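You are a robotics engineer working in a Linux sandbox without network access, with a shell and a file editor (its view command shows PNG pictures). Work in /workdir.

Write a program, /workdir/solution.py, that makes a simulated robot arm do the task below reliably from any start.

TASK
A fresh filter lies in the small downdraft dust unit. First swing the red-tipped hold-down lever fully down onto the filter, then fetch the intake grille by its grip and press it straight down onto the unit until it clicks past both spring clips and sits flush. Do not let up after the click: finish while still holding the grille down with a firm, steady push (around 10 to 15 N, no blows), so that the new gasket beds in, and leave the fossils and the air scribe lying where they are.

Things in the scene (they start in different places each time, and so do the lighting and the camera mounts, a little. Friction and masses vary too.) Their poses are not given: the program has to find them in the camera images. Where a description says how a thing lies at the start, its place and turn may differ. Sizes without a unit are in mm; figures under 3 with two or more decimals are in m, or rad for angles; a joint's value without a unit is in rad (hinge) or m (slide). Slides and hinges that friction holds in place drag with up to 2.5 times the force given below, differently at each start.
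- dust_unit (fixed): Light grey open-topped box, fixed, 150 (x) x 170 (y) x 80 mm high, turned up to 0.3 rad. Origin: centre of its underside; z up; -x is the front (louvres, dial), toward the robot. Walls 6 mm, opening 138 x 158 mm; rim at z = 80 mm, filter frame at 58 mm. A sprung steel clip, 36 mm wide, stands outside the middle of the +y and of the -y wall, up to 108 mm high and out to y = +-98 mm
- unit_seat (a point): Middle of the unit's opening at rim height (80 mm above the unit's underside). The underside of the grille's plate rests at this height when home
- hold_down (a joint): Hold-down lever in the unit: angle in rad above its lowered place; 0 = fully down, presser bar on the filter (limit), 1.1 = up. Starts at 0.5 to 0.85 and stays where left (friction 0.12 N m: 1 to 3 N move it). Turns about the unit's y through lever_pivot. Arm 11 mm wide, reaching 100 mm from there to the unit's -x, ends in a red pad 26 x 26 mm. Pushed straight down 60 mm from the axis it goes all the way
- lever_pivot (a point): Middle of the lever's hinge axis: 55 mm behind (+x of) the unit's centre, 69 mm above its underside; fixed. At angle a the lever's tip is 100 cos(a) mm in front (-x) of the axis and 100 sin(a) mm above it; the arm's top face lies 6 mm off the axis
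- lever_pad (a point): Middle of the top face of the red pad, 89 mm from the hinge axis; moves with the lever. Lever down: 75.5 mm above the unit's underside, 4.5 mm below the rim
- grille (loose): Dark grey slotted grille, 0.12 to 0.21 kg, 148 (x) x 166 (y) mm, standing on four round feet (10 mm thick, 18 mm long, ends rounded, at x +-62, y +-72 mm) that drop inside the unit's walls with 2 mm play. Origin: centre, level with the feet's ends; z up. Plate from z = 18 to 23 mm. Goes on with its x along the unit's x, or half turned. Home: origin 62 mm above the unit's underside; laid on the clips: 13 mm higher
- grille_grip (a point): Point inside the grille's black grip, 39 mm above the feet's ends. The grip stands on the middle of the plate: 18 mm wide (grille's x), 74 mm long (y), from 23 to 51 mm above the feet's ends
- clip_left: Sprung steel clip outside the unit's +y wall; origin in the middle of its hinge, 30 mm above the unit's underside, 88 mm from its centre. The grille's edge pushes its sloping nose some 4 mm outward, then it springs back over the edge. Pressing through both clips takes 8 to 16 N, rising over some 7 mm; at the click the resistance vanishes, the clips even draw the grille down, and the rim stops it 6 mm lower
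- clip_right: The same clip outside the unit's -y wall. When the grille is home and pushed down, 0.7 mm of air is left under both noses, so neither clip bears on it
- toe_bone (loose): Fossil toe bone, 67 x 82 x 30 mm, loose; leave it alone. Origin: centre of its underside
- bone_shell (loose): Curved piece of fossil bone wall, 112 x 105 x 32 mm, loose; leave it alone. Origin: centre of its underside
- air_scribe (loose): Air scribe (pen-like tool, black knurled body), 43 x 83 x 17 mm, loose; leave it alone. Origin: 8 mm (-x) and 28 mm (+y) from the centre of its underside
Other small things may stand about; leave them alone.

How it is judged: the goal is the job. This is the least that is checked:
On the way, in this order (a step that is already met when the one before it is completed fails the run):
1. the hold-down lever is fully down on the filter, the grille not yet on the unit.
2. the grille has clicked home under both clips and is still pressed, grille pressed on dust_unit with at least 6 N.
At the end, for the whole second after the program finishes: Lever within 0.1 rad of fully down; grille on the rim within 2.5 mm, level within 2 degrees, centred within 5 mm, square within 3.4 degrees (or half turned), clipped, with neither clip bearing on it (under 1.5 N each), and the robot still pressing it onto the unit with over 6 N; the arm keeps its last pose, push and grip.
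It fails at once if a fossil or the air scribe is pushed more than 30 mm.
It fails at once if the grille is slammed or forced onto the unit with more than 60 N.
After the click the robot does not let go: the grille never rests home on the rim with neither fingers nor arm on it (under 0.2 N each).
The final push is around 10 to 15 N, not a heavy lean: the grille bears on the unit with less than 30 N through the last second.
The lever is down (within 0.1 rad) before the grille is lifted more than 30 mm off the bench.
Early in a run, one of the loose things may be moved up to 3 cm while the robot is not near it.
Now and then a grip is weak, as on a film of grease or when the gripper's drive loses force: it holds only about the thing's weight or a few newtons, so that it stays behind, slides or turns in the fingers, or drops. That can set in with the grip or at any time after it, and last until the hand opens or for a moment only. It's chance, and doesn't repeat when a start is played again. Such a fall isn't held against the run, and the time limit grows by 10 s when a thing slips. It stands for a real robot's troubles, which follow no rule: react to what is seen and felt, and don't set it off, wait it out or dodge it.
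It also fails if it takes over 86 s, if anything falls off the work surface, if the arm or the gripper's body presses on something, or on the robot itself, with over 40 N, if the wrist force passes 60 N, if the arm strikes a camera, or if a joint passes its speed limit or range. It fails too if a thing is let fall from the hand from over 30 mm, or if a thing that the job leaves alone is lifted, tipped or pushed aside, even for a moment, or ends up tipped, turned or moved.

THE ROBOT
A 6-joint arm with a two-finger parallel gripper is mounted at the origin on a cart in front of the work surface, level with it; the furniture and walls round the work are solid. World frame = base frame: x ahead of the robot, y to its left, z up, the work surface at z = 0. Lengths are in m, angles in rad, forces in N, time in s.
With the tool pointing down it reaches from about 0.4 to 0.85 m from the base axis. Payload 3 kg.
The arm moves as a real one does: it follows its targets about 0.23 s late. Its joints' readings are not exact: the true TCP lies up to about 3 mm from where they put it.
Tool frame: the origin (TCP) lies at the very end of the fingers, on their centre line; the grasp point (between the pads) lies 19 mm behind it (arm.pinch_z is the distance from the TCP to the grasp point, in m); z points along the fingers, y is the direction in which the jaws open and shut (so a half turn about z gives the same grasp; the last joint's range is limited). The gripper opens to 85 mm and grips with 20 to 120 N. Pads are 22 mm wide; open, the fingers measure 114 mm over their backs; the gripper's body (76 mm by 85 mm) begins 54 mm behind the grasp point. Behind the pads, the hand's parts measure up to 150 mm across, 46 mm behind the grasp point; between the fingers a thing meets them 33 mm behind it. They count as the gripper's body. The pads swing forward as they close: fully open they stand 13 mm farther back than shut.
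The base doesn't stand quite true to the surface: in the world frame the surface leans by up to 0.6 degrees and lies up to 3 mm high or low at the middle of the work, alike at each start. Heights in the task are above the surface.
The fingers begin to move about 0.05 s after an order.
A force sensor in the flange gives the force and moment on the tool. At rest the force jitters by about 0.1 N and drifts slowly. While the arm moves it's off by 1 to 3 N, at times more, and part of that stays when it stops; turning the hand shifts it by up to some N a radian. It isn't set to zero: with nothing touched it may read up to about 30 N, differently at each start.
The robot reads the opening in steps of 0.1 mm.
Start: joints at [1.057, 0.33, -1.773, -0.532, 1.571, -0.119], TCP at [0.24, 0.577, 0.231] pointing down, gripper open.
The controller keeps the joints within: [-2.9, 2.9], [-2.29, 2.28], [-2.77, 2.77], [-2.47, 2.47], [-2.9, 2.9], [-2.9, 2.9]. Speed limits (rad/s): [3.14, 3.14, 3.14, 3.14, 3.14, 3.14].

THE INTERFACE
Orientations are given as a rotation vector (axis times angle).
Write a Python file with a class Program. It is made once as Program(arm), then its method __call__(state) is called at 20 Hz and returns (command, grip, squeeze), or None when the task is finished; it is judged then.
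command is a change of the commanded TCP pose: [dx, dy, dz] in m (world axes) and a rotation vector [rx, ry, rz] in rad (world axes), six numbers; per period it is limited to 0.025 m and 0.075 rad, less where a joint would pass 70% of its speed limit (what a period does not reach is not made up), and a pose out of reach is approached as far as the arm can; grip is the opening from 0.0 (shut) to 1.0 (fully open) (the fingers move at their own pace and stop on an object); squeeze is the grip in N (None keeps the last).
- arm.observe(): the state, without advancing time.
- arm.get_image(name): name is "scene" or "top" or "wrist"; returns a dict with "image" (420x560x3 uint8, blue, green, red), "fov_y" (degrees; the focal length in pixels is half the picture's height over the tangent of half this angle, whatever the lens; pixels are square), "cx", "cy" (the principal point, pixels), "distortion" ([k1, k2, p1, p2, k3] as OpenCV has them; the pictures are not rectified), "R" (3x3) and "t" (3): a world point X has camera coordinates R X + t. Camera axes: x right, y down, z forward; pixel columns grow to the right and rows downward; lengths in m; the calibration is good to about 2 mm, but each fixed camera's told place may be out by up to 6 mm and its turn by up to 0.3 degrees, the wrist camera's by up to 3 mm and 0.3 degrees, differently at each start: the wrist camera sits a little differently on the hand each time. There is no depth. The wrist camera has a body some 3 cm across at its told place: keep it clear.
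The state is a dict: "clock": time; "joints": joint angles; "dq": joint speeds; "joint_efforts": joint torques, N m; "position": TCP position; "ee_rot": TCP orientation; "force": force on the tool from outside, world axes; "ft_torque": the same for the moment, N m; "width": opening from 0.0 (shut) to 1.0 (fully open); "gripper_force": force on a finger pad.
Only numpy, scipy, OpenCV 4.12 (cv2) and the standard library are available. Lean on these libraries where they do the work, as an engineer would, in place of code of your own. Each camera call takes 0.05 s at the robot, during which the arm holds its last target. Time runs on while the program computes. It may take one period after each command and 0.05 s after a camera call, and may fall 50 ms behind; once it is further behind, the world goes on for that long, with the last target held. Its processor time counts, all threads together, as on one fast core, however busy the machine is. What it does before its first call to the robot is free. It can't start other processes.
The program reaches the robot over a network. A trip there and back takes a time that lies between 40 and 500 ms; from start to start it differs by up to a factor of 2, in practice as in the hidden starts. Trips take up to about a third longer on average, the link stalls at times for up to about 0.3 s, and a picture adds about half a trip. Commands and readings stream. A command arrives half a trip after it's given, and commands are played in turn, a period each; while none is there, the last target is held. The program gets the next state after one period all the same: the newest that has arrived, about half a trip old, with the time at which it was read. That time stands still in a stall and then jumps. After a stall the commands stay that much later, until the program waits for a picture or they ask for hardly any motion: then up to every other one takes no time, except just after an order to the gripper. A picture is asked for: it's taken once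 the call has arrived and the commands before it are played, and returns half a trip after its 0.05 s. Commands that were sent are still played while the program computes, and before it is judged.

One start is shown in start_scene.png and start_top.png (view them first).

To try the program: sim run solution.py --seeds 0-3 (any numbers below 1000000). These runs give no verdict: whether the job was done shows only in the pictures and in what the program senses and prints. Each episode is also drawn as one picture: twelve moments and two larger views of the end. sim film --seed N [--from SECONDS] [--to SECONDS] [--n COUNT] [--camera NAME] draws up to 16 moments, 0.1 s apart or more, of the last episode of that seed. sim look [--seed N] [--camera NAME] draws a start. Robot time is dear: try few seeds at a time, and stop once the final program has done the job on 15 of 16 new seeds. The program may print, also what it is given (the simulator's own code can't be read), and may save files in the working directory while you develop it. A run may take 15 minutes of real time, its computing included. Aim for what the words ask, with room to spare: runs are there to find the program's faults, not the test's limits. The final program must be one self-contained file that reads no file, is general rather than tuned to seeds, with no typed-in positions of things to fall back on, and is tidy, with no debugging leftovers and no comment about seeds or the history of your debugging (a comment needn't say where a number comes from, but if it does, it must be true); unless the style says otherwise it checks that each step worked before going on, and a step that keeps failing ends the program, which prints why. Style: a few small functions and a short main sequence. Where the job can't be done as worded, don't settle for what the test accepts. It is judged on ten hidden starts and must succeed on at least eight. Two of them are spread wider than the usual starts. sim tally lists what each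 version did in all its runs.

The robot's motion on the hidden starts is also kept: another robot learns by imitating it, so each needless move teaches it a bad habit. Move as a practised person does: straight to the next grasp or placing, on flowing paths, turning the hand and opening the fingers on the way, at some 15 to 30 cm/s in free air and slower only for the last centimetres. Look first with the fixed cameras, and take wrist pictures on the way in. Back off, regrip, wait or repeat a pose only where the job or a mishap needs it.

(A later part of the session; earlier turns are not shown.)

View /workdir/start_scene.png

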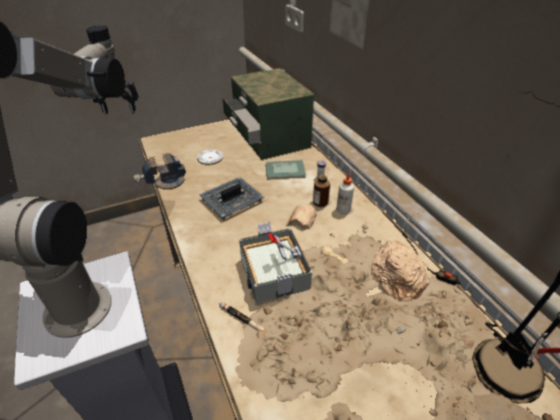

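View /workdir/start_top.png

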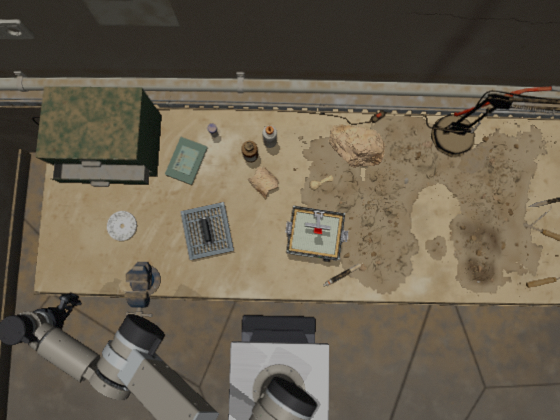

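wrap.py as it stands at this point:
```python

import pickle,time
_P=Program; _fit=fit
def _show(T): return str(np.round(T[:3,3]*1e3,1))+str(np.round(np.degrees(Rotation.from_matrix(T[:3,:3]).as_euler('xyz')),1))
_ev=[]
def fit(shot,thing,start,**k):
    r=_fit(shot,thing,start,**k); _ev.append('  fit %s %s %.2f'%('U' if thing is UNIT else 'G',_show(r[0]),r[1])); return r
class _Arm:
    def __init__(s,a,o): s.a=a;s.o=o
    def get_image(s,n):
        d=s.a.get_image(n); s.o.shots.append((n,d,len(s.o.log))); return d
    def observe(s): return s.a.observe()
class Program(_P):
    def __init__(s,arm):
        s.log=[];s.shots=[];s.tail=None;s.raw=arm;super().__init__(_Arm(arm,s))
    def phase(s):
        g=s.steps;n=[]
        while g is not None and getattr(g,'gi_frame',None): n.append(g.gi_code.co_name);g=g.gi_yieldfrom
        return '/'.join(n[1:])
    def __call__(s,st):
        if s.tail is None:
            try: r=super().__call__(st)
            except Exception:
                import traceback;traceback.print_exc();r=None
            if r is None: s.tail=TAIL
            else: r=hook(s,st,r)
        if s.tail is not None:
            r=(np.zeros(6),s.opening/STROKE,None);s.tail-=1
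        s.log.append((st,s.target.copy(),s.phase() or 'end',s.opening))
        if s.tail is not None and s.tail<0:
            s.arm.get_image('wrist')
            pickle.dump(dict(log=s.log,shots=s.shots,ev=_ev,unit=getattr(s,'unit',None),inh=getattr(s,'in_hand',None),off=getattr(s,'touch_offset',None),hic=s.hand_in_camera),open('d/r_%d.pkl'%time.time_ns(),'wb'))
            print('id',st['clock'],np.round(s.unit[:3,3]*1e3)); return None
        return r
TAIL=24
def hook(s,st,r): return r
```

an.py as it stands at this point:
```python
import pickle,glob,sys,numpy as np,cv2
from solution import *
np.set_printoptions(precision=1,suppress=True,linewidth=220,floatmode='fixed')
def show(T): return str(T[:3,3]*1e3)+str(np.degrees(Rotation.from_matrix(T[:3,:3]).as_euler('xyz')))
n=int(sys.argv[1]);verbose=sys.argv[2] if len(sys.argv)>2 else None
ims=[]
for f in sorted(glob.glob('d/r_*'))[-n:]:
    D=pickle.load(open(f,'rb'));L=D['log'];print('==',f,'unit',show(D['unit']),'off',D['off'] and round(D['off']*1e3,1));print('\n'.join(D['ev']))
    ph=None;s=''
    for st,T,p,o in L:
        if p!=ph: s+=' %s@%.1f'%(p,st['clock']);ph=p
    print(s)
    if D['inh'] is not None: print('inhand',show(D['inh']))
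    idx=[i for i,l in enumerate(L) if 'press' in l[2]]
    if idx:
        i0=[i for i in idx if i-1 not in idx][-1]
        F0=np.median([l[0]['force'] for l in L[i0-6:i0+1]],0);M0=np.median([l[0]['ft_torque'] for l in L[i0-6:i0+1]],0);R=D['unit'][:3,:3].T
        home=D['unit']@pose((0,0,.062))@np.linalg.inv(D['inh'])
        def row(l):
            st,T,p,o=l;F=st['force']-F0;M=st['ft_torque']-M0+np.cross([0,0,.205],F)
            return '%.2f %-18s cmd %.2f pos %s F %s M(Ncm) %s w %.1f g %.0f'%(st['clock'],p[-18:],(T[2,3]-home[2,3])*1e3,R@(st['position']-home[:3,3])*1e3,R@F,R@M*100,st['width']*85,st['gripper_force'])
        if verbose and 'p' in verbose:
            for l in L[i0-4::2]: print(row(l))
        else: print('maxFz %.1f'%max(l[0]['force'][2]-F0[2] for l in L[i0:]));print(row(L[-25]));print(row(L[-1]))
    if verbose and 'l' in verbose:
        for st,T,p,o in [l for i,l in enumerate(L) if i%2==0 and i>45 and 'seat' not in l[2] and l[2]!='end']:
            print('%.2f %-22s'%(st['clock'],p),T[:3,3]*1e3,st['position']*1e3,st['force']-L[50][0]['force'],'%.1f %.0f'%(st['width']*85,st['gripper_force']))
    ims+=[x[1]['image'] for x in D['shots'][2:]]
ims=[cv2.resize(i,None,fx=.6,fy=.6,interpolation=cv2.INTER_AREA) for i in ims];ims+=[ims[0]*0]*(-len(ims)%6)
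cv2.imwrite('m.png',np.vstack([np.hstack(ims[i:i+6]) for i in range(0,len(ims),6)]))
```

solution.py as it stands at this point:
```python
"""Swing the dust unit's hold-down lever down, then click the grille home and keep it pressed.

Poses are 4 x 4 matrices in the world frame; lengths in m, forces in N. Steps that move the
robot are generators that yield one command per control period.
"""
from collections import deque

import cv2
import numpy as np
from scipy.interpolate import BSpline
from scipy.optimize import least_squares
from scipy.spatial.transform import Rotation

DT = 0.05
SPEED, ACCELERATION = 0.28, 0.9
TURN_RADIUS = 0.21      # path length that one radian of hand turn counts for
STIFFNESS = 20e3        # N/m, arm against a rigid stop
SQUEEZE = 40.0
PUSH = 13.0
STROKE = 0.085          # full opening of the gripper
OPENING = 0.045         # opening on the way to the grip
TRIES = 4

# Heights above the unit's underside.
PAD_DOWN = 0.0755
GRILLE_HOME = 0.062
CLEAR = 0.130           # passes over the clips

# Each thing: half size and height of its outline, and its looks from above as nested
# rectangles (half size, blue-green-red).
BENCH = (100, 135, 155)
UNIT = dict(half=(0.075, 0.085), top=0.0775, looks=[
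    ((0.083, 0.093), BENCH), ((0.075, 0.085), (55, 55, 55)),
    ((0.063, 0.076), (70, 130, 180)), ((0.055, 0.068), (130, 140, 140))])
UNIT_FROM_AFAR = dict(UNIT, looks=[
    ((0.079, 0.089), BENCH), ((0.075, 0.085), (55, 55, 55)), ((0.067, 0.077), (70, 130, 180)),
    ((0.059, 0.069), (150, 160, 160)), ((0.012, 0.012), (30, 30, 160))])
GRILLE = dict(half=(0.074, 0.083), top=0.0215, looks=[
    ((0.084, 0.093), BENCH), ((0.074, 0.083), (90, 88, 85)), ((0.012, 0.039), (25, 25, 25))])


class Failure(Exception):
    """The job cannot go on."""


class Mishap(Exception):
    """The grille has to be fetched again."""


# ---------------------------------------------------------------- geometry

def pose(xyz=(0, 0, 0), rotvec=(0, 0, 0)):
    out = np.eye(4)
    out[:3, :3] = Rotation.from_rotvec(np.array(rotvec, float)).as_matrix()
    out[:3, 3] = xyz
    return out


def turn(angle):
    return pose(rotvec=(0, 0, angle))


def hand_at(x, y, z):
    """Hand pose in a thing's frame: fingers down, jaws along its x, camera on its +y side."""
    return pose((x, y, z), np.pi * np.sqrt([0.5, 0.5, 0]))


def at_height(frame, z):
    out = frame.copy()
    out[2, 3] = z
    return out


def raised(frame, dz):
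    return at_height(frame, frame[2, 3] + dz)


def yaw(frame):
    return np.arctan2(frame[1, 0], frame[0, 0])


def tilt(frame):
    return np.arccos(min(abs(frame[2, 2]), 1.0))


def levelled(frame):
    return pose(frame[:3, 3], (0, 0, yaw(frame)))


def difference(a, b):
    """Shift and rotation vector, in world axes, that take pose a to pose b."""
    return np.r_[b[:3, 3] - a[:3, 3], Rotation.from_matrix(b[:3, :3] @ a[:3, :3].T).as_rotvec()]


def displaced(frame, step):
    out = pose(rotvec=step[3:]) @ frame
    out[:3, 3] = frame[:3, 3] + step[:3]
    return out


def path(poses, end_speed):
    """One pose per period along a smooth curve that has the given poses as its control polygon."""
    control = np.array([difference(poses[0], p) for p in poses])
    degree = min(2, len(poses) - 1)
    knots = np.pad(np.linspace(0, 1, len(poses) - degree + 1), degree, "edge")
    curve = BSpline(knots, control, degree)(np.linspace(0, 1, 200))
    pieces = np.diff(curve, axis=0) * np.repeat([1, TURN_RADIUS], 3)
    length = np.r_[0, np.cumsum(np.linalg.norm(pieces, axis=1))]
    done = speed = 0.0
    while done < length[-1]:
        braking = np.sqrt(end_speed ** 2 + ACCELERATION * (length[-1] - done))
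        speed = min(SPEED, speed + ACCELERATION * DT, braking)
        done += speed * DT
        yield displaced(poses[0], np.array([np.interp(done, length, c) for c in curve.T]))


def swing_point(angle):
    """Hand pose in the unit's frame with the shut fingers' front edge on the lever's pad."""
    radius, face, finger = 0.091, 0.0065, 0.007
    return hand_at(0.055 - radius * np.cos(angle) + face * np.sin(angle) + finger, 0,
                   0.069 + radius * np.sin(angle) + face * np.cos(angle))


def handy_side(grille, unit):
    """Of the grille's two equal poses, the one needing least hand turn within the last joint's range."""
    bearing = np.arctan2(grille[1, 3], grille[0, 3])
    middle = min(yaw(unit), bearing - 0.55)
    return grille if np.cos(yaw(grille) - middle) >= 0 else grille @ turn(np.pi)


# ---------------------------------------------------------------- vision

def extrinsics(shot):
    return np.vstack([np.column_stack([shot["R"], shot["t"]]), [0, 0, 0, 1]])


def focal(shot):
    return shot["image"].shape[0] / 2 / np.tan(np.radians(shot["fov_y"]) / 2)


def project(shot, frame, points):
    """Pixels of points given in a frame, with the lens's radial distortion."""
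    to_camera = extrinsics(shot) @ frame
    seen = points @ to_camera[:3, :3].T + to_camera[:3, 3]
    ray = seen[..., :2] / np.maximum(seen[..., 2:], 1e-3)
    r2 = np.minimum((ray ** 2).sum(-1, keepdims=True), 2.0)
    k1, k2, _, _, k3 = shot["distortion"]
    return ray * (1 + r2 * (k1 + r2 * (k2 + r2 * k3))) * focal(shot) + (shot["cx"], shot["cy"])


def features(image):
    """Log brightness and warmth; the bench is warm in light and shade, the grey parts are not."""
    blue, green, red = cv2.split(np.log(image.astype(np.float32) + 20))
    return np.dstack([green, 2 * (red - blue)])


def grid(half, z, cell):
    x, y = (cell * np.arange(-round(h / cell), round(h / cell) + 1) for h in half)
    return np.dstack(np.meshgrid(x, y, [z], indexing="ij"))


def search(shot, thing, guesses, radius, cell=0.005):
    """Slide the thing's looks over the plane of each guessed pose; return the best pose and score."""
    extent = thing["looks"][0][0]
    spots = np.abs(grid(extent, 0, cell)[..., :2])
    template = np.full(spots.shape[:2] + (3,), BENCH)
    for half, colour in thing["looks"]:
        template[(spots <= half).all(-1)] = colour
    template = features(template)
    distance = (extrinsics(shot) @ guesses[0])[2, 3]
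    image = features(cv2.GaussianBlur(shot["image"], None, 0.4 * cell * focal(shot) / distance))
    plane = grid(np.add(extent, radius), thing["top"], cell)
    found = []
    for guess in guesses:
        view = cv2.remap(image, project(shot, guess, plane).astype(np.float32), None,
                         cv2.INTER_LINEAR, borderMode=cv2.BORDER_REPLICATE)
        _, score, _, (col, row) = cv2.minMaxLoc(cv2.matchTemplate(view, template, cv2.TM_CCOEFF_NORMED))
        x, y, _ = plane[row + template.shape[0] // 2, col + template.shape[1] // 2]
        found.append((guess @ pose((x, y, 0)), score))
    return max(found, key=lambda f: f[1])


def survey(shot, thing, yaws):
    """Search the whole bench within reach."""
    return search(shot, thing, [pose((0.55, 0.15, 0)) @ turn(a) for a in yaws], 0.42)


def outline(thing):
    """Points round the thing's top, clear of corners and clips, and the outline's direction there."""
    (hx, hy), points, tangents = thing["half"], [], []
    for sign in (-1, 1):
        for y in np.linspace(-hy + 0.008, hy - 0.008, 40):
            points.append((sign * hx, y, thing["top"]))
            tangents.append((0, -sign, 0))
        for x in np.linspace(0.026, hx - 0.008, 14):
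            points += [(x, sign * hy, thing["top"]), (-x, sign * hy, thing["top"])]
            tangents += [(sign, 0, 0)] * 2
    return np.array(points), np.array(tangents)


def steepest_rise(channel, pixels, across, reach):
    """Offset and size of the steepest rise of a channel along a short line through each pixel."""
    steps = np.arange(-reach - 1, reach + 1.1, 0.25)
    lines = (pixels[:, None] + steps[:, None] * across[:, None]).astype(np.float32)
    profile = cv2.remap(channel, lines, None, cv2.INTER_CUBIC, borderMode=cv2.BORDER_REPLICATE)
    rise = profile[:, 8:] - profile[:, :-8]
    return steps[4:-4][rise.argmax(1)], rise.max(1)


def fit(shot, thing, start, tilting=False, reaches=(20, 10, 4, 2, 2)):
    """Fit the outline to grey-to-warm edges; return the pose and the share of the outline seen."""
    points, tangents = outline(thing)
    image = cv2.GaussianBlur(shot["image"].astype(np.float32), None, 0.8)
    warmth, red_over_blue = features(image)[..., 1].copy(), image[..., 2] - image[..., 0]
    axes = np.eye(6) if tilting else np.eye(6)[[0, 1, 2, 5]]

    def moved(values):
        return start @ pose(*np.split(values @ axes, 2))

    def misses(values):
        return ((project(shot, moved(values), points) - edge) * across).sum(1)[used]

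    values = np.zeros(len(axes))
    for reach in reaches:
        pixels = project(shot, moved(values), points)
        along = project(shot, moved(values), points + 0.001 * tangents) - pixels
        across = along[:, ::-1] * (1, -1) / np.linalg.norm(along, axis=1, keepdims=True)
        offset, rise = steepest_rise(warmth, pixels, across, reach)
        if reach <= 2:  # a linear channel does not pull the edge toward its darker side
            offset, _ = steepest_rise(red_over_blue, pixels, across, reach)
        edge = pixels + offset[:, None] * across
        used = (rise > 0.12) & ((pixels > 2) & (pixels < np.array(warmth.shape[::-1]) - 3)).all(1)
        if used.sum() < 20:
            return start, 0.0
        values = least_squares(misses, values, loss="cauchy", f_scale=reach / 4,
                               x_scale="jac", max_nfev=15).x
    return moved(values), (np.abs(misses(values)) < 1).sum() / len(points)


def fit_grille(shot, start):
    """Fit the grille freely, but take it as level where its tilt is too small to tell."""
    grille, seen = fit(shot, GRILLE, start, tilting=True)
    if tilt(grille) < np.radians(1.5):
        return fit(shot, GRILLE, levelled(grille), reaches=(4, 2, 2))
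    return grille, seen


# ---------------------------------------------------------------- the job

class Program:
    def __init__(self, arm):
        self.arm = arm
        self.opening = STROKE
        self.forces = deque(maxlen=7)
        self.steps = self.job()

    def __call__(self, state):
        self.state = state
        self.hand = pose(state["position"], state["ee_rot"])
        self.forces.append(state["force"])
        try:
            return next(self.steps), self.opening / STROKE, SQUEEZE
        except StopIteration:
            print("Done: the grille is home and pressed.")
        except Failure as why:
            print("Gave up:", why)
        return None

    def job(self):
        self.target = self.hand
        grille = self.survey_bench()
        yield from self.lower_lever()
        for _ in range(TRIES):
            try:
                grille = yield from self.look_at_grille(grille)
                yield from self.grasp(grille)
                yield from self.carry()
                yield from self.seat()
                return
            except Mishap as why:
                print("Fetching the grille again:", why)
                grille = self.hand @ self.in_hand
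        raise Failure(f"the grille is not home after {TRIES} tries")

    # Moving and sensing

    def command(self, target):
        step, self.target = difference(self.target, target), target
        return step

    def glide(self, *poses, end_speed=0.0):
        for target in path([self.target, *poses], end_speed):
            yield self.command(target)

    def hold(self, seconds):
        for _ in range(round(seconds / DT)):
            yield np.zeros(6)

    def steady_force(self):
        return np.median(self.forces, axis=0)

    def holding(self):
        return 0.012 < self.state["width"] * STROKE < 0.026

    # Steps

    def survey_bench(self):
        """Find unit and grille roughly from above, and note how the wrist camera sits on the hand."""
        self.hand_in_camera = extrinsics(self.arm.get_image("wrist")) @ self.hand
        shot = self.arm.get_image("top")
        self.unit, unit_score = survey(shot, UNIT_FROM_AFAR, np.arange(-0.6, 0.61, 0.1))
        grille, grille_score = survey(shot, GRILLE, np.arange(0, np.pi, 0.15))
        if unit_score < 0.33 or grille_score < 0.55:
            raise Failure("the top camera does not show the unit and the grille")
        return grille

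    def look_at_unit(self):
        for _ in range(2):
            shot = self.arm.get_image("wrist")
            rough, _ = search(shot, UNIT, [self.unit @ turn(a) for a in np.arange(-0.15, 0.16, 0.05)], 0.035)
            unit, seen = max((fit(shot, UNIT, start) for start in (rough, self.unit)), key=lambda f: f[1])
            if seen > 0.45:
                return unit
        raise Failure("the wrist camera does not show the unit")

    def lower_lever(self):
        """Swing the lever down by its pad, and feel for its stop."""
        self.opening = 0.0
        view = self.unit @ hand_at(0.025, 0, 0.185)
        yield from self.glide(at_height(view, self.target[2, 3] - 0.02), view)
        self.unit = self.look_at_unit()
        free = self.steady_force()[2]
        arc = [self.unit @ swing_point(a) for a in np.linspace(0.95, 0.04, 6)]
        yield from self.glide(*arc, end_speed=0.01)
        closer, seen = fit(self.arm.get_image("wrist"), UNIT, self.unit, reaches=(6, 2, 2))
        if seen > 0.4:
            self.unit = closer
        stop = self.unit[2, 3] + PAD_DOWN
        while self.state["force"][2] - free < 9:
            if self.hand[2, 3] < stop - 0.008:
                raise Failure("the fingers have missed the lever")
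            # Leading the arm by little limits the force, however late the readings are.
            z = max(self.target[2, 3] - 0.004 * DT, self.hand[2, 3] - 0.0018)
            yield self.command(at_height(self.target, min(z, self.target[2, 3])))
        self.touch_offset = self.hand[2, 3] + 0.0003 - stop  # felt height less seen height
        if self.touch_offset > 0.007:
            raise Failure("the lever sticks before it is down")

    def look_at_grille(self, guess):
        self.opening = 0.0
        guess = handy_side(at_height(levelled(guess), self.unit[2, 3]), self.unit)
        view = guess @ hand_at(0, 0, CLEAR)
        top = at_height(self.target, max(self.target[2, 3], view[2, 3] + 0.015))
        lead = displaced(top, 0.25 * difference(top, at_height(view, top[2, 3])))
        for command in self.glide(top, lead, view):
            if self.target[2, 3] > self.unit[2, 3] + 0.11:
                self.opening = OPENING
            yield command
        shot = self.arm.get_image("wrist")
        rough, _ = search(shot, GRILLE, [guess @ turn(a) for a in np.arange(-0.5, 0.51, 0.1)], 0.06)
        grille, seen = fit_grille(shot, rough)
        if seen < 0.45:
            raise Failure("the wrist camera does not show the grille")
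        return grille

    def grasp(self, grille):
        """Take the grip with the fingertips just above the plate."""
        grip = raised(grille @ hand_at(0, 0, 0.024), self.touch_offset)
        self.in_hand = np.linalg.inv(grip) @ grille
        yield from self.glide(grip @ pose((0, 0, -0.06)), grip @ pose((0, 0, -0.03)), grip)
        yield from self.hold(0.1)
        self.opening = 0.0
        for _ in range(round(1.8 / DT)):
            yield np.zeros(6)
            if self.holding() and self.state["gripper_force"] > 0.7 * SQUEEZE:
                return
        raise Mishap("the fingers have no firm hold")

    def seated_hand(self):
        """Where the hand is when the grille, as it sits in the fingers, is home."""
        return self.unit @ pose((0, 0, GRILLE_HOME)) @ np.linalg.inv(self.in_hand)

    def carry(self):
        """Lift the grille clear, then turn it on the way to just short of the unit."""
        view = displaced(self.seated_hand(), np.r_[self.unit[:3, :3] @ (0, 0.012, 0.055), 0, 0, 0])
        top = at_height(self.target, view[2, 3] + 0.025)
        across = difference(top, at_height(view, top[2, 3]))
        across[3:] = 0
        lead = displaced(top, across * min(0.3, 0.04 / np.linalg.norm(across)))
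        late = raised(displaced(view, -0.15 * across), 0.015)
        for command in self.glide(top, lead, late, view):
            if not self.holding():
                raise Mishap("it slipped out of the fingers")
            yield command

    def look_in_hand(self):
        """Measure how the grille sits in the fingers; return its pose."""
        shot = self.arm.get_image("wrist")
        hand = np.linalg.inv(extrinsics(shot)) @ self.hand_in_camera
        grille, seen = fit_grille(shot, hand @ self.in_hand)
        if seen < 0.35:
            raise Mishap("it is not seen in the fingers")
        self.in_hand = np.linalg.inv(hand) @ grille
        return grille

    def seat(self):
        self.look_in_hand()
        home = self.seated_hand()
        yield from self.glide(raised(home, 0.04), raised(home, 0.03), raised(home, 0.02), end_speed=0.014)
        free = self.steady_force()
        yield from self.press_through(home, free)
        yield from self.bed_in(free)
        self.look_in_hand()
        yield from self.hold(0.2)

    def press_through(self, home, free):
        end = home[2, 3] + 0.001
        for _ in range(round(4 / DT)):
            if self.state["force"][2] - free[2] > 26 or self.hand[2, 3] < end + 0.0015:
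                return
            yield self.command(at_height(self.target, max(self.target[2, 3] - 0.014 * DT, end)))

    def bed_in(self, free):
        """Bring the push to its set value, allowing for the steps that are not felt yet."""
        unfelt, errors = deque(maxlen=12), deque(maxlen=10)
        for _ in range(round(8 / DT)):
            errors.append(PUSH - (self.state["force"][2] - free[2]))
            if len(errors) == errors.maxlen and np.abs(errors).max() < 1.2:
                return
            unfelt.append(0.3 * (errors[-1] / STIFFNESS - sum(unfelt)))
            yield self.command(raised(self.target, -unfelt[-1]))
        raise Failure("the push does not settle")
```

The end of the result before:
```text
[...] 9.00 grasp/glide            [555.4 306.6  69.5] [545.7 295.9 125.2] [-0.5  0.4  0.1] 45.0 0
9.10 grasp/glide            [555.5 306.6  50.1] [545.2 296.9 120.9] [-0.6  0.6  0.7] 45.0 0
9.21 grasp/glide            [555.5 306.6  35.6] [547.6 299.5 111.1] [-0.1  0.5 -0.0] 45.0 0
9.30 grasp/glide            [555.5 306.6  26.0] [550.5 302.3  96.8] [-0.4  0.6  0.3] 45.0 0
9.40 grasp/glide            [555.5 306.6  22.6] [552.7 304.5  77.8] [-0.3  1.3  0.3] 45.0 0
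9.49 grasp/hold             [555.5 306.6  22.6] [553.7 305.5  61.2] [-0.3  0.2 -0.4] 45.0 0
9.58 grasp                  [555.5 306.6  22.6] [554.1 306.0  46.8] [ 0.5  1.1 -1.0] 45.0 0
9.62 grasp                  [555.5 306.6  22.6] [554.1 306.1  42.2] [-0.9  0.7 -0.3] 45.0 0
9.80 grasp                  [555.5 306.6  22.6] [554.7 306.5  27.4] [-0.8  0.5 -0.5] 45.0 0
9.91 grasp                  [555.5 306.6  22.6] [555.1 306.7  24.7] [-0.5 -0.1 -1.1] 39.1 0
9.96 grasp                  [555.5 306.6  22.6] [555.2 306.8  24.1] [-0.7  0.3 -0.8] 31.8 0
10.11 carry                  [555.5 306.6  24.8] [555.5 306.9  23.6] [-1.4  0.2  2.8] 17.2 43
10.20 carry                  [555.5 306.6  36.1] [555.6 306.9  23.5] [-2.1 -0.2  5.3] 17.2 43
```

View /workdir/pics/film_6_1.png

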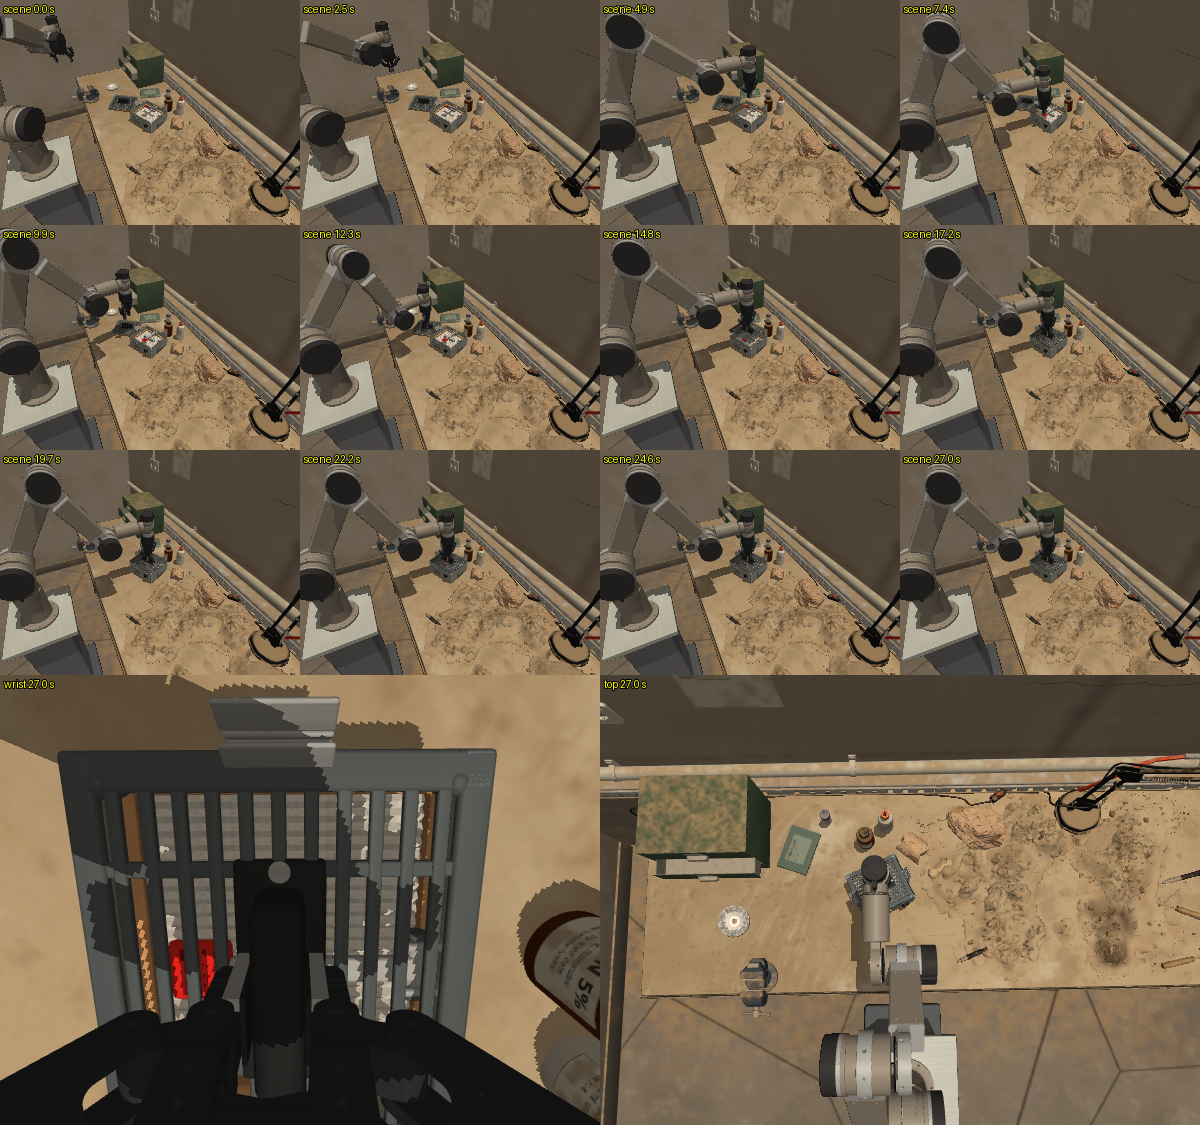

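```bash
cd /workdir; python3 - <<'E'
s=open('solution.py').read()
head=s[:s.index('# ---------------------------------------------------------------- the job')]
head=head.replace('''STIFFNESS = 20e3        # N/m, arm against a rigid stop
SQUEEZE = 40.0
PUSH = 13.0
''','''SQUEEZE = 25.0
''').replace('''TRIES = 4
''','''TRIES = 4

# The final push as force and moment (N m) on the grille, the miss that is left alone, and
# how stiffly the arm leans on the unit (per m and per rad).
PUSH = np.array([0, 0, 13.0, 0, 0, 0])
SLACK = np.array([6.0, 4.0, 2.6, 0.4, 0.4, 0.3])
STIFFNESS = np.array([15e3, 15e3, 18e3, 120, 120, 120])
SENSOR_HEIGHT = 0.205   # force sensor above the rim when the grille is home
''').replace('''CLEAR = 0.130           # passes over the clips
''','')
head=head.rstrip()+'''


def spot_grille(shot, guess, unit):
    """Find the grille near a guess: flat on the bench, else leaning on the unit or lying on it."""
    best, best_seen = None, 0.45
    side = np.sign((np.linalg.inv(unit) @ guess)[1, 3])
    for height, lean in RESTS:
        slope = pose(rotvec=-side * lean * unit[:3, 0])
        guesses = [displaced(raised(guess @ turn(a), height), difference(np.eye(4), slope))
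                   for a in np.arange(-0.7, 0.71, 0.1)]
        rough, score = search(shot, GRILLE, guesses, 0.09)
        grille, seen = fit_grille(shot, rough)
        if seen > best_seen:
            best, best_seen = grille, seen
        if best_seen > 0.65:
            break
    return best


'''
head=head.replace('''

class Failure''','''
# How a dropped grille may lie: height of its middle, and slope down from the unit (rad).
RESTS = [(0, 0), (0.02, 0.25), (0.04, 0.5), (0.055, 0.75), (0.08, 0), (0.08, 0.2), (0.09, -0.2)]


class Failure''',1)
body='''# ---------------------------------------------------------------- the job

class Program:
    def __init__(self, arm):
        self.arm = arm
        self.opening = STROKE
        self.wrenches = deque(maxlen=5)
        self.steps = self.job()

    def __call__(self, state):
        self.state = state
        self.hand = pose(state["position"], state["ee_rot"])
        moment = state["ft_torque"] + np.cross((0, 0, SENSOR_HEIGHT), state["force"])
        self.wrenches.append(np.r_[state["force"], moment])
        try:
            return next(self.steps), self.opening / STROKE, SQUEEZE
        except StopIteration:
            print("Done: the grille is home and pressed.")
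        except Failure as why:
            print("Gave up:", why)
        return None

    def job(self):
        self.start = self.target = self.hand
        self.hand_in_camera = extrinsics(self.arm.get_image("wrist")) @ self.hand
        shot = self.arm.get_image("top")
        self.unit, grille = survey_unit(shot), survey_grille(shot)
        yield from self.lower_lever()
        view_height = 0.13
        for _ in range(TRIES):
            try:
                grille = yield from self.find_grille(grille, view_height)
                yield from self.grasp(grille)
                yield from self.carry()
                yield from self.seat()
                return
            except Mishap as why:
                print("Fetching the grille again:", why)
                grille, view_height = self.hand @ self.in_hand, 0.19
        raise Failure(f"the grille is not home after {TRIES} tries")

    # Moving and sensing

    def command(self, target):
        step, self.target = difference(self.target, target), target
        return step

    def glide(self, *poses, end_speed=0.0):
        for target in path([self.target, *poses], end_speed):
            yield self.command(target)

    def hold(self, seconds):
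        for _ in range(round(seconds / DT)):
            yield np.zeros(6)

    def sink(self, speed, lead, floor=-np.inf):
        """A step down that leads the arm's last known place by little, however late that is known."""
        z = self.target[2, 3]
        return self.command(at_height(self.target, max(min(z, self.hand[2, 3] - lead), z - speed * DT, floor)))

    def zero_sensor(self):
        self.unloaded = np.median(self.wrenches, axis=0)

    def push(self):
        return self.wrenches[-1][2] - self.unloaded[2]

    def gap(self):
        return self.state["width"] * STROKE

    def check_hold(self):
        if self.gap() < 0.012:
            raise Mishap("it slipped out of the fingers")

    # The lever

    def look_at_unit(self):
        for _ in range(3):
            shot = self.arm.get_image("wrist")
            unit, seen = fit(shot, UNIT, self.unit)
            if seen < 0.55:
                rough, _ = search(shot, UNIT, [self.unit @ turn(a) for a in (-0.1, 0, 0.1)], 0.03)
                unit, seen = max((unit, seen), fit(shot, UNIT, rough), key=lambda f: f[1])
            if seen > 0.4:
                self.unit = unit
                return
        raise Failure("the wrist camera does not show the unit")

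    def lower_lever(self):
        """Swing the lever down by its pad and feel for its stop."""
        self.opening = 0.0
        view = self.unit @ hand_at(0.025, 0, 0.185)
        yield from self.glide(at_height(view, self.target[2, 3] - 0.02), view)
        yield from self.hold(0.1)
        self.look_at_unit()
        self.zero_sensor()
        yield from self.glide(*(self.unit @ swing_point(a) for a in np.linspace(0.95, 0.04, 6)))
        self.look_at_unit()  # from where the grille will be put on, so the arm's errors cancel
        stop = self.unit[2, 3] + PAD_DOWN
        for _ in range(round(10 / DT)):
            yield self.sink(0.004, lead=0.0018)
            self.felt_over_seen = self.hand[2, 3] - stop
            if self.push() > 8 and abs(self.felt_over_seen) < 0.006:
                return
            if self.push() > 25 or self.felt_over_seen < -0.008:
                break
        raise Failure("the lever's stop is not felt where it should be")

    # Fetching the grille

    def move_over(self, goal, opening):
        """Rise, cross to the goal, and set the fingers once they are above the rim."""
        top = at_height(self.target, max(self.target[2, 3], goal[2, 3] + 0.015))
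        lead = displaced(top, 0.25 * difference(top, at_height(goal, top[2, 3])))
        for command in self.glide(top, lead, goal):
            if self.target[2, 3] > self.unit[2, 3] + 0.11:
                self.opening = opening
            yield command

    def find_grille(self, guess, view_height):
        for _ in range(2):
            guess = handy_side(at_height(levelled(guess), self.unit[2, 3]), self.unit)
            yield from self.move_over(guess @ hand_at(0, 0, view_height), OPENING)
            grille = spot_grille(self.arm.get_image("wrist"), guess, self.unit)
            if grille is not None:
                return grille
            yield from self.move_over(self.start, OPENING)  # out of the top camera's way
            guess, view_height = survey_grille(self.arm.get_image("top")), 0.19
        raise Failure("the wrist camera does not show the grille")

    def grasp(self, grille):
        """Take the grip with the fingertips just above the plate; grip anew if the hold is weak."""
        grip = raised(grille @ hand_at(0, 0, 0.0245), self.felt_over_seen)
        self.in_hand = np.linalg.inv(grip) @ grille
        yield from self.glide(grip @ pose((0, 0, -0.06)), grip @ pose((0, 0, -0.03)), grip)
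        for _ in range(3):
            yield from self.hold(0.25)
            self.opening = 0.0
            for tick in range(round(1.1 / DT)):
                yield np.zeros(6)
                if 0.012 < self.gap() < 0.022 and self.state["gripper_force"] > 0.7 * SQUEEZE:
                    return
            self.opening = OPENING
            self.check_hold()
        raise Mishap("the fingers get no firm hold")

    def seated_hand(self):
        """Where the hand is when the grille, as it sits in the fingers, is home."""
        return self.unit @ pose((0, 0, GRILLE_HOME)) @ np.linalg.inv(self.in_hand)

    def hover(self):
        """Above the seat and a little short of it, so that the grille's edges show against the bench."""
        return displaced(self.seated_hand(), np.r_[self.unit[:3, :3] @ (0, 0.010, 0.055), 0, 0, 0])

    def carry(self):
        """Lift the grille clear, then turn it on the way to the unit."""
        goal = self.hover()
        top = pose(np.r_[self.target[:2, 3], goal[2, 3] + 0.025], (0, 0, yaw(self.target) - np.pi / 2))
        top = top @ hand_at(0, 0, 0)
        across = np.r_[goal[:2, 3] - top[:2, 3], 0, 0, 0, 0]
        lead = displaced(top, across * min(0.3, 0.04 / np.linalg.norm(across)))
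        late = raised(displaced(goal, -0.15 * across), 0.015)
        for command in self.glide(top, lead, late, goal):
            self.check_hold()
            yield command

    # Pressing it home

    def look_in_hand(self):
        """Measure how the grille sits in the fingers; return its pose, or None if it is not seen."""
        shot = self.arm.get_image("wrist")
        hand = np.linalg.inv(extrinsics(shot)) @ self.hand_in_camera
        for slid, turned in ((0, 0), (0.015, 0), (0.005, 0.2), (0.005, -0.2)):
            grille, seen = fit_grille(shot, hand @ self.in_hand @ pose((0, 0, -slid), (turned, 0, 0)))
            if seen > 0.45:
                self.in_hand = np.linalg.inv(hand) @ grille
                return grille
        return None

    def seat(self):
        """Press the grille through the clips and end with a steady push on it."""
        for _ in range(TRIES):
            yield from self.line_up()
            if (yield from self.press_home()):
                return
            print("The grille does not go in; lining it up again.")
            yield from self.glide(raised(self.target, 0.025), self.hover())
            yield from self.hold(0.2)
        raise Failure("the grille does not go into the unit")

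    def line_up(self):
        """Bring the feet to just above the rim."""
        if self.look_in_hand() is None:
            self.opening = OPENING if self.gap() < 0.012 else 0.0
            raise Mishap("it is not seen in the fingers")
        home = self.seated_hand()
        for command in self.glide(raised(home, 0.04), raised(home, 0.03), raised(home, 0.02), end_speed=0.015):
            self.check_hold()
            yield command
        self.zero_sensor()

    def press_home(self):
        """Return True once the grille is home and pressed, False if it stands on something."""
        for _ in range(TRIES):
            home = self.seated_hand()[2, 3]
            if not (yield from self.press_through(home)):
                return False
            yield from self.bed_in()
            grille = self.look_in_hand()
            proud = self.hand[2, 3] - home if grille is None else grille[2, 3] - self.unit[2, 3] - GRILLE_HOME
            if proud < 0.0025:
                yield from self.bed_in()
                return True
        raise Failure("the grille does not click home")

    def press_through(self, home):
        """Sink past the clips to just above the rim; return False if the grille jams above them."""
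        end, touched = home + 0.0003, False
        for _ in range(round(5 / DT)):
            self.check_hold()
            height = self.hand[2, 3]
            if height > home + 0.0185 and self.push() < 3.5:
                self.zero_sensor()
            if self.push() > 3.5 and not touched:  # early if the grille has slid down in the fingers
                end, touched = max(end, height - 0.014), True
            if self.push() > 26:
                return height < end + 0.005
            if height < end + 0.002:
                return True
            yield self.sink(0.015, lead=0.008, floor=end)
        return False

    def bed_in(self):
        """Bring the push to its set value, giving way to side loads and tilt until it bears evenly."""
        axes = np.kron(np.eye(2), self.unit[:3, :3])
        unfelt, calm = deque([np.zeros(6)], maxlen=10), 0
        for _ in range(round(12 / DT)):
            self.check_hold()
            miss = (np.mean(list(self.wrenches)[-2:], axis=0) - self.unloaded) @ axes - PUSH
            calm = calm + 1 if (np.abs(miss) < SLACK * (2, 2, 1.1, 1.5, 1.5, 2)).all() else 0
            if calm > 8:
                return
            # Steps that the late readings do not show yet count as taken.
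            unfelt.append(0.3 * (miss / STIFFNESS - sum(unfelt)) * (np.abs(miss) > SLACK))
            yield self.command(displaced(self.target, axes @ unfelt[-1]))
        if abs(miss[2]) > 2 * SLACK[2]:
            raise Failure("the push does not settle")
'''
head=head.replace('''def survey(shot, thing, yaws):
    """Search the whole bench within reach."""
    return search(shot, thing, [pose((0.55, 0.15, 0)) @ turn(a) for a in yaws], 0.42)
''','''def survey(shot, thing, yaws, least_score, name):
    """Search all of the bench that lies within reach."""
    found, score = search(shot, thing, [pose((0.55, 0.15, 0)) @ turn(a) for a in yaws], 0.42)
    if score < least_score:
        raise Failure(f"the top camera does not show the {name}")
    return found


def survey_unit(shot):
    return survey(shot, UNIT_FROM_AFAR, np.arange(-0.6, 0.61, 0.1), 0.33, "unit")


def survey_grille(shot):
    return survey(shot, GRILLE, np.arange(0, np.pi, 0.15), 0.53, "grille")
''')
open('solution.py','w').write(head+body)
E
sed -i "s/getattr(s,'touch_offset',None)/getattr(s,'felt_over_seen',None)/; s/print('id',st\['clock'\],np.round(s.unit\[:3,3\]\*1e3))/print('id',np.round(s.unit[:3,3]*1e3))/" wrap.py
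sed -i "s/if 'press' in l\[2\]/if 'press_through' in l[2]/; s/        F0=np.median.*/        i1=max([i0]+[i for i in idx if i>=i0 and L[i][0]['position'][2]>L[-1][0]['position'][2]+.019]);F0=np.median([l[0]['force'] for l in L[i1-4:i1+1]],0);M0=np.median([l[0]['ft_torque'] for l in L[i1-4:i1+1]],0);R=D['unit'][:3,:3].T/" an.py
cat solution.py wrap.py > dev.py; sim run dev.py --seeds 1-4; python3 an.py 4
```

View /workdir/m.png

```text
seed 1: ran (23.97 s, 0.14 s of it while the program computed)
  peaks (forces smoothed over 0.04 s; joint_speed as a share of its limit): {'wrist_N': 27.7, 'joint_speed': 0.27}
  printed:
    Done: the grille is home and pressed.
    id [612.  66.  -2.]
seed 2: ran (20.58 s, 0.16 s of it while the program computed)
  peaks (forces smoothed over 0.04 s; joint_speed as a share of its limit): {'wrist_N': 27.56, 'joint_speed': 0.31}
  printed:
    Done: the grille is home and pressed.
    id [482.  -3.  -5.]
seed 3: stopped at 19.95 s: the force at the wrist passed 60 N (19.95 s, 0.22 s of it while the program computed)
  peaks (forces smoothed over 0.04 s; joint_speed as a share of its limit): {'wrist_N': 60.66, 'joint_speed': 0.26}
seed 4: ran (22.11 s, 0.12 s of it while the program computed)
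  peaks (forces smoothed over 0.04 s; joint_speed as a share of its limit): {'wrist_N': 26.31, 'joint_speed': 0.31}
  printed:
    Done: the grille is home and pressed.
    id [470.  26.  -6.]
seed 1 drawn, picture: /workdir/pics/film_10_1.png
seed 2 drawn, picture: /workdir/pics/film_10_2.png
seed 3 drawn, picture: /workdir/pics/film_10_3.png
seed 4 drawn, picture: /workdir/pics/film_10_4.png
4 run
== d/r_1799215419656495749.pkl unit [609.9  68.8  -2.0][ 0.0  0.0 23.9] off 0.2
  fit U [598.6  94.4  -2.1][ 0.   0.  24.1] 0.54
  fit U [609.9  68.8  -2. ][ 0.   0.  23.9] 0.62
  fit U [609.9  68.8  -2. ][ 0.   0.  23.9] 0.00
  fit G [552.7 279.9  -2.5][-0.3  0.7 54.5] 0.79
  fit G [552.6 280.   -2.5][ 0.   0.  54.6] 0.77
  fit G [602.1  95.7 122.1][-0.3  0.1 25.7] 0.62
  fit G [602.   95.7 122. ][ 0.   0.  25.7] 0.62
  fit G [610.8  67.9  60.2][-0.7  0.6 24.2] 0.62
  fit G [610.6  68.   60. ][ 0.   0.  24.1] 0.58
 lower_lever/glide@0.0 lower_lever@5.0 look_at_grille@8.3 grasp/glide@9.9 grasp/hold@11.2 grasp@11.3 carry@11.9 seat/glide@13.5 seat/press_through@14.5 seat/bed_in@16.3 seat/hold@23.2 end@23.9
inhand [-1.6 -1.7 26.3][-179.9   -0.3   89.7]
maxFz 12.4
23.88 end                cmd -1.54 pos [ 0.3 -1.0 -0.0] F [-6.6 -7.1 12.3] M(Ncm) [87.8 19.3 21.8] w 17.2 g 43
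25.06 end                cmd -1.54 pos [ 0.3 -1.0 -0.0] F [-6.6 -7.0 11.8] M(Ncm) [85.0 17.3 22.0] w 17.2 g 43
== d/r_1799215682314914262.pkl unit [481.5  -2.9  -4.6][ 0.0  0.0 -5.6] off 1.2
  fit U [481.2  -3.4  -4.4][ 0.   0.  -5.6] 0.76
  fit U [481.5  -2.9  -4.6][ 0.   0.  -5.6] 0.65
  fit G [555.5 306.6  -3.1][-0.  -0.3 -6.6] 0.93
  fit G [555.5 306.7  -3.1][ 0.   0.  -6.6] 0.93
  fit G [490.   28.  116.4][ 0.2 -0.8 -5.2] 0.62
  fit G [490.3  27.9 116.4][ 0.   0.  -5.2] 0.62
  fit G [481.8  -1.5  57.3][ 0.1 -0.  -5.6] 0.62
  fit G [481.8  -1.6  57.4][ 0.   0.  -5.6] 0.62
 lower_lever/glide@0.0 lower_lever/hold@3.4 lower_lever/glide@3.5 lower_lever@4.7 find_grille/move_over@6.9 grasp/glide@8.5 grasp/hold@9.6 grasp@9.8 carry@10.3 seat/line_up@12.2 seat/press_home/press_through@12.9 seat/press_home/bed_in@15.0 end@17.5
inhand [ 0.9  1.1 26.3][179.9  -0.0  90.0]
maxFz 12.8
17.54 end                cmd -0.97 pos [0.1 1.4 0.0] F [-4.6  0.2 10.4] M(Ncm) [  2.2 -15.4  -0.1] w 17.4 g 32
18.74 end                cmd -0.97 pos [0.1 1.4 0.0] F [-4.6  0.5 10.6] M(Ncm) [ -2.0 -18.4   2.5] w 17.4 g 32
== d/r_1799215684602066397.pkl unit [469.7  26.4  -6.2][ 0.0  0.0 -5.7] off 2.9
  fit U [468.9  25.9  -6. ][ 0.   0.  -5.7] 0.70
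  fit U [469.7  26.4  -6.2][ 0.   0.  -5.7] 0.63
  fit G [538.2 445.6  -4.9][  0.    0.2 -35.6] 0.89
  fit G [538.2 445.6  -4.9][  0.    0.  -35.6] 0.89
  fit G [477.6  58.4 115.3][ 0.1 -0.1 -6.5] 0.61
  fit G [477.6  58.3 115.4][ 0.   0.  -6.5] 0.62
  fit G [470.   27.7  55.6][-0.  -0.5 -5.7] 0.61
  fit G [470.1  27.7  55.5][ 0.   0.  -5.7] 0.61
 lower_lever/glide@0.0 lower_lever/hold@3.4 lower_lever/glide@3.6 lower_lever@4.8 find_grille/move_over@6.7 grasp/glide@8.8 grasp/hold@9.9 grasp@10.2 carry@10.8 seat/line_up@13.1 seat/press_home/press_through@13.9 seat/press_home/bed_in@16.2 end@19.1
inhand [ 1.3  0.5 27.5][179.9   0.0  89.9]
maxFz 13.0
19.09 end                cmd -1.27 pos [ 0.3  1.3 -0.3] F [-4.7  0.1 12.7] M(Ncm) [-13.3   1.7   0.6] w 17.4 g 32
20.29 end                cmd -1.27 pos [ 0.3  1.3 -0.3] F [-4.6  0.4 12.6] M(Ncm) [-17.9   4.0   1.0] w 17.4 g 32
== d/r_1799215686464621537.pkl unit [612.0  66.3  -2.3][ 0.0  0.0 24.1] off 0.2
  fit U [610.6  67.6  -2.2][ 0.   0.  24.1] 0.67
  fit U [612.   66.3  -2.3][ 0.   0.  24.1] 0.60
  fit G [552.7 279.9  -2.6][-0.3  0.7 54.5] 0.78
  fit G [552.6 280.   -2.4][ 0.   0.  54.6] 0.77
  fit G [604.   93.4 124. ][-0.3 -0.1 26. ] 0.62
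  fit G [603.9  93.5 123.8][ 0.  0. 26.] 0.62
  fit G [611.8  67.8  59.4][-0.1  0.9 24.1] 0.62
  fit G [611.5  67.7  59.5][ 0.   0.  24.1] 0.62
 lower_lever/glide@0.0 lower_lever/hold@3.5 lower_lever/glide@3.7 lower_lever@5.0 find_grille/move_over@8.1 grasp/glide@9.6 grasp/hold@11.0 grasp@11.2 carry@11.7 seat/line_up@13.4 seat/press_home/press_through@14.3 seat/press_home/bed_in@16.8 end@20.9
inhand [ 1.2 -1.7 24.4][-179.2   -0.3   89.9]
maxFz 13.7
20.85 end                cmd -1.21 pos [ 0.1  1.5 -0.2] F [-5.2 -0.3 13.3] M(Ncm) [-23.2   2.0  -3.0] w 17.4 g 33
22.02 end                cmd -1.21 pos [ 0.1  1.5 -0.2] F [-5.1 -0.3 13.3] M(Ncm) [-22.3   5.2  -3.1] w 17.4 g 33
```

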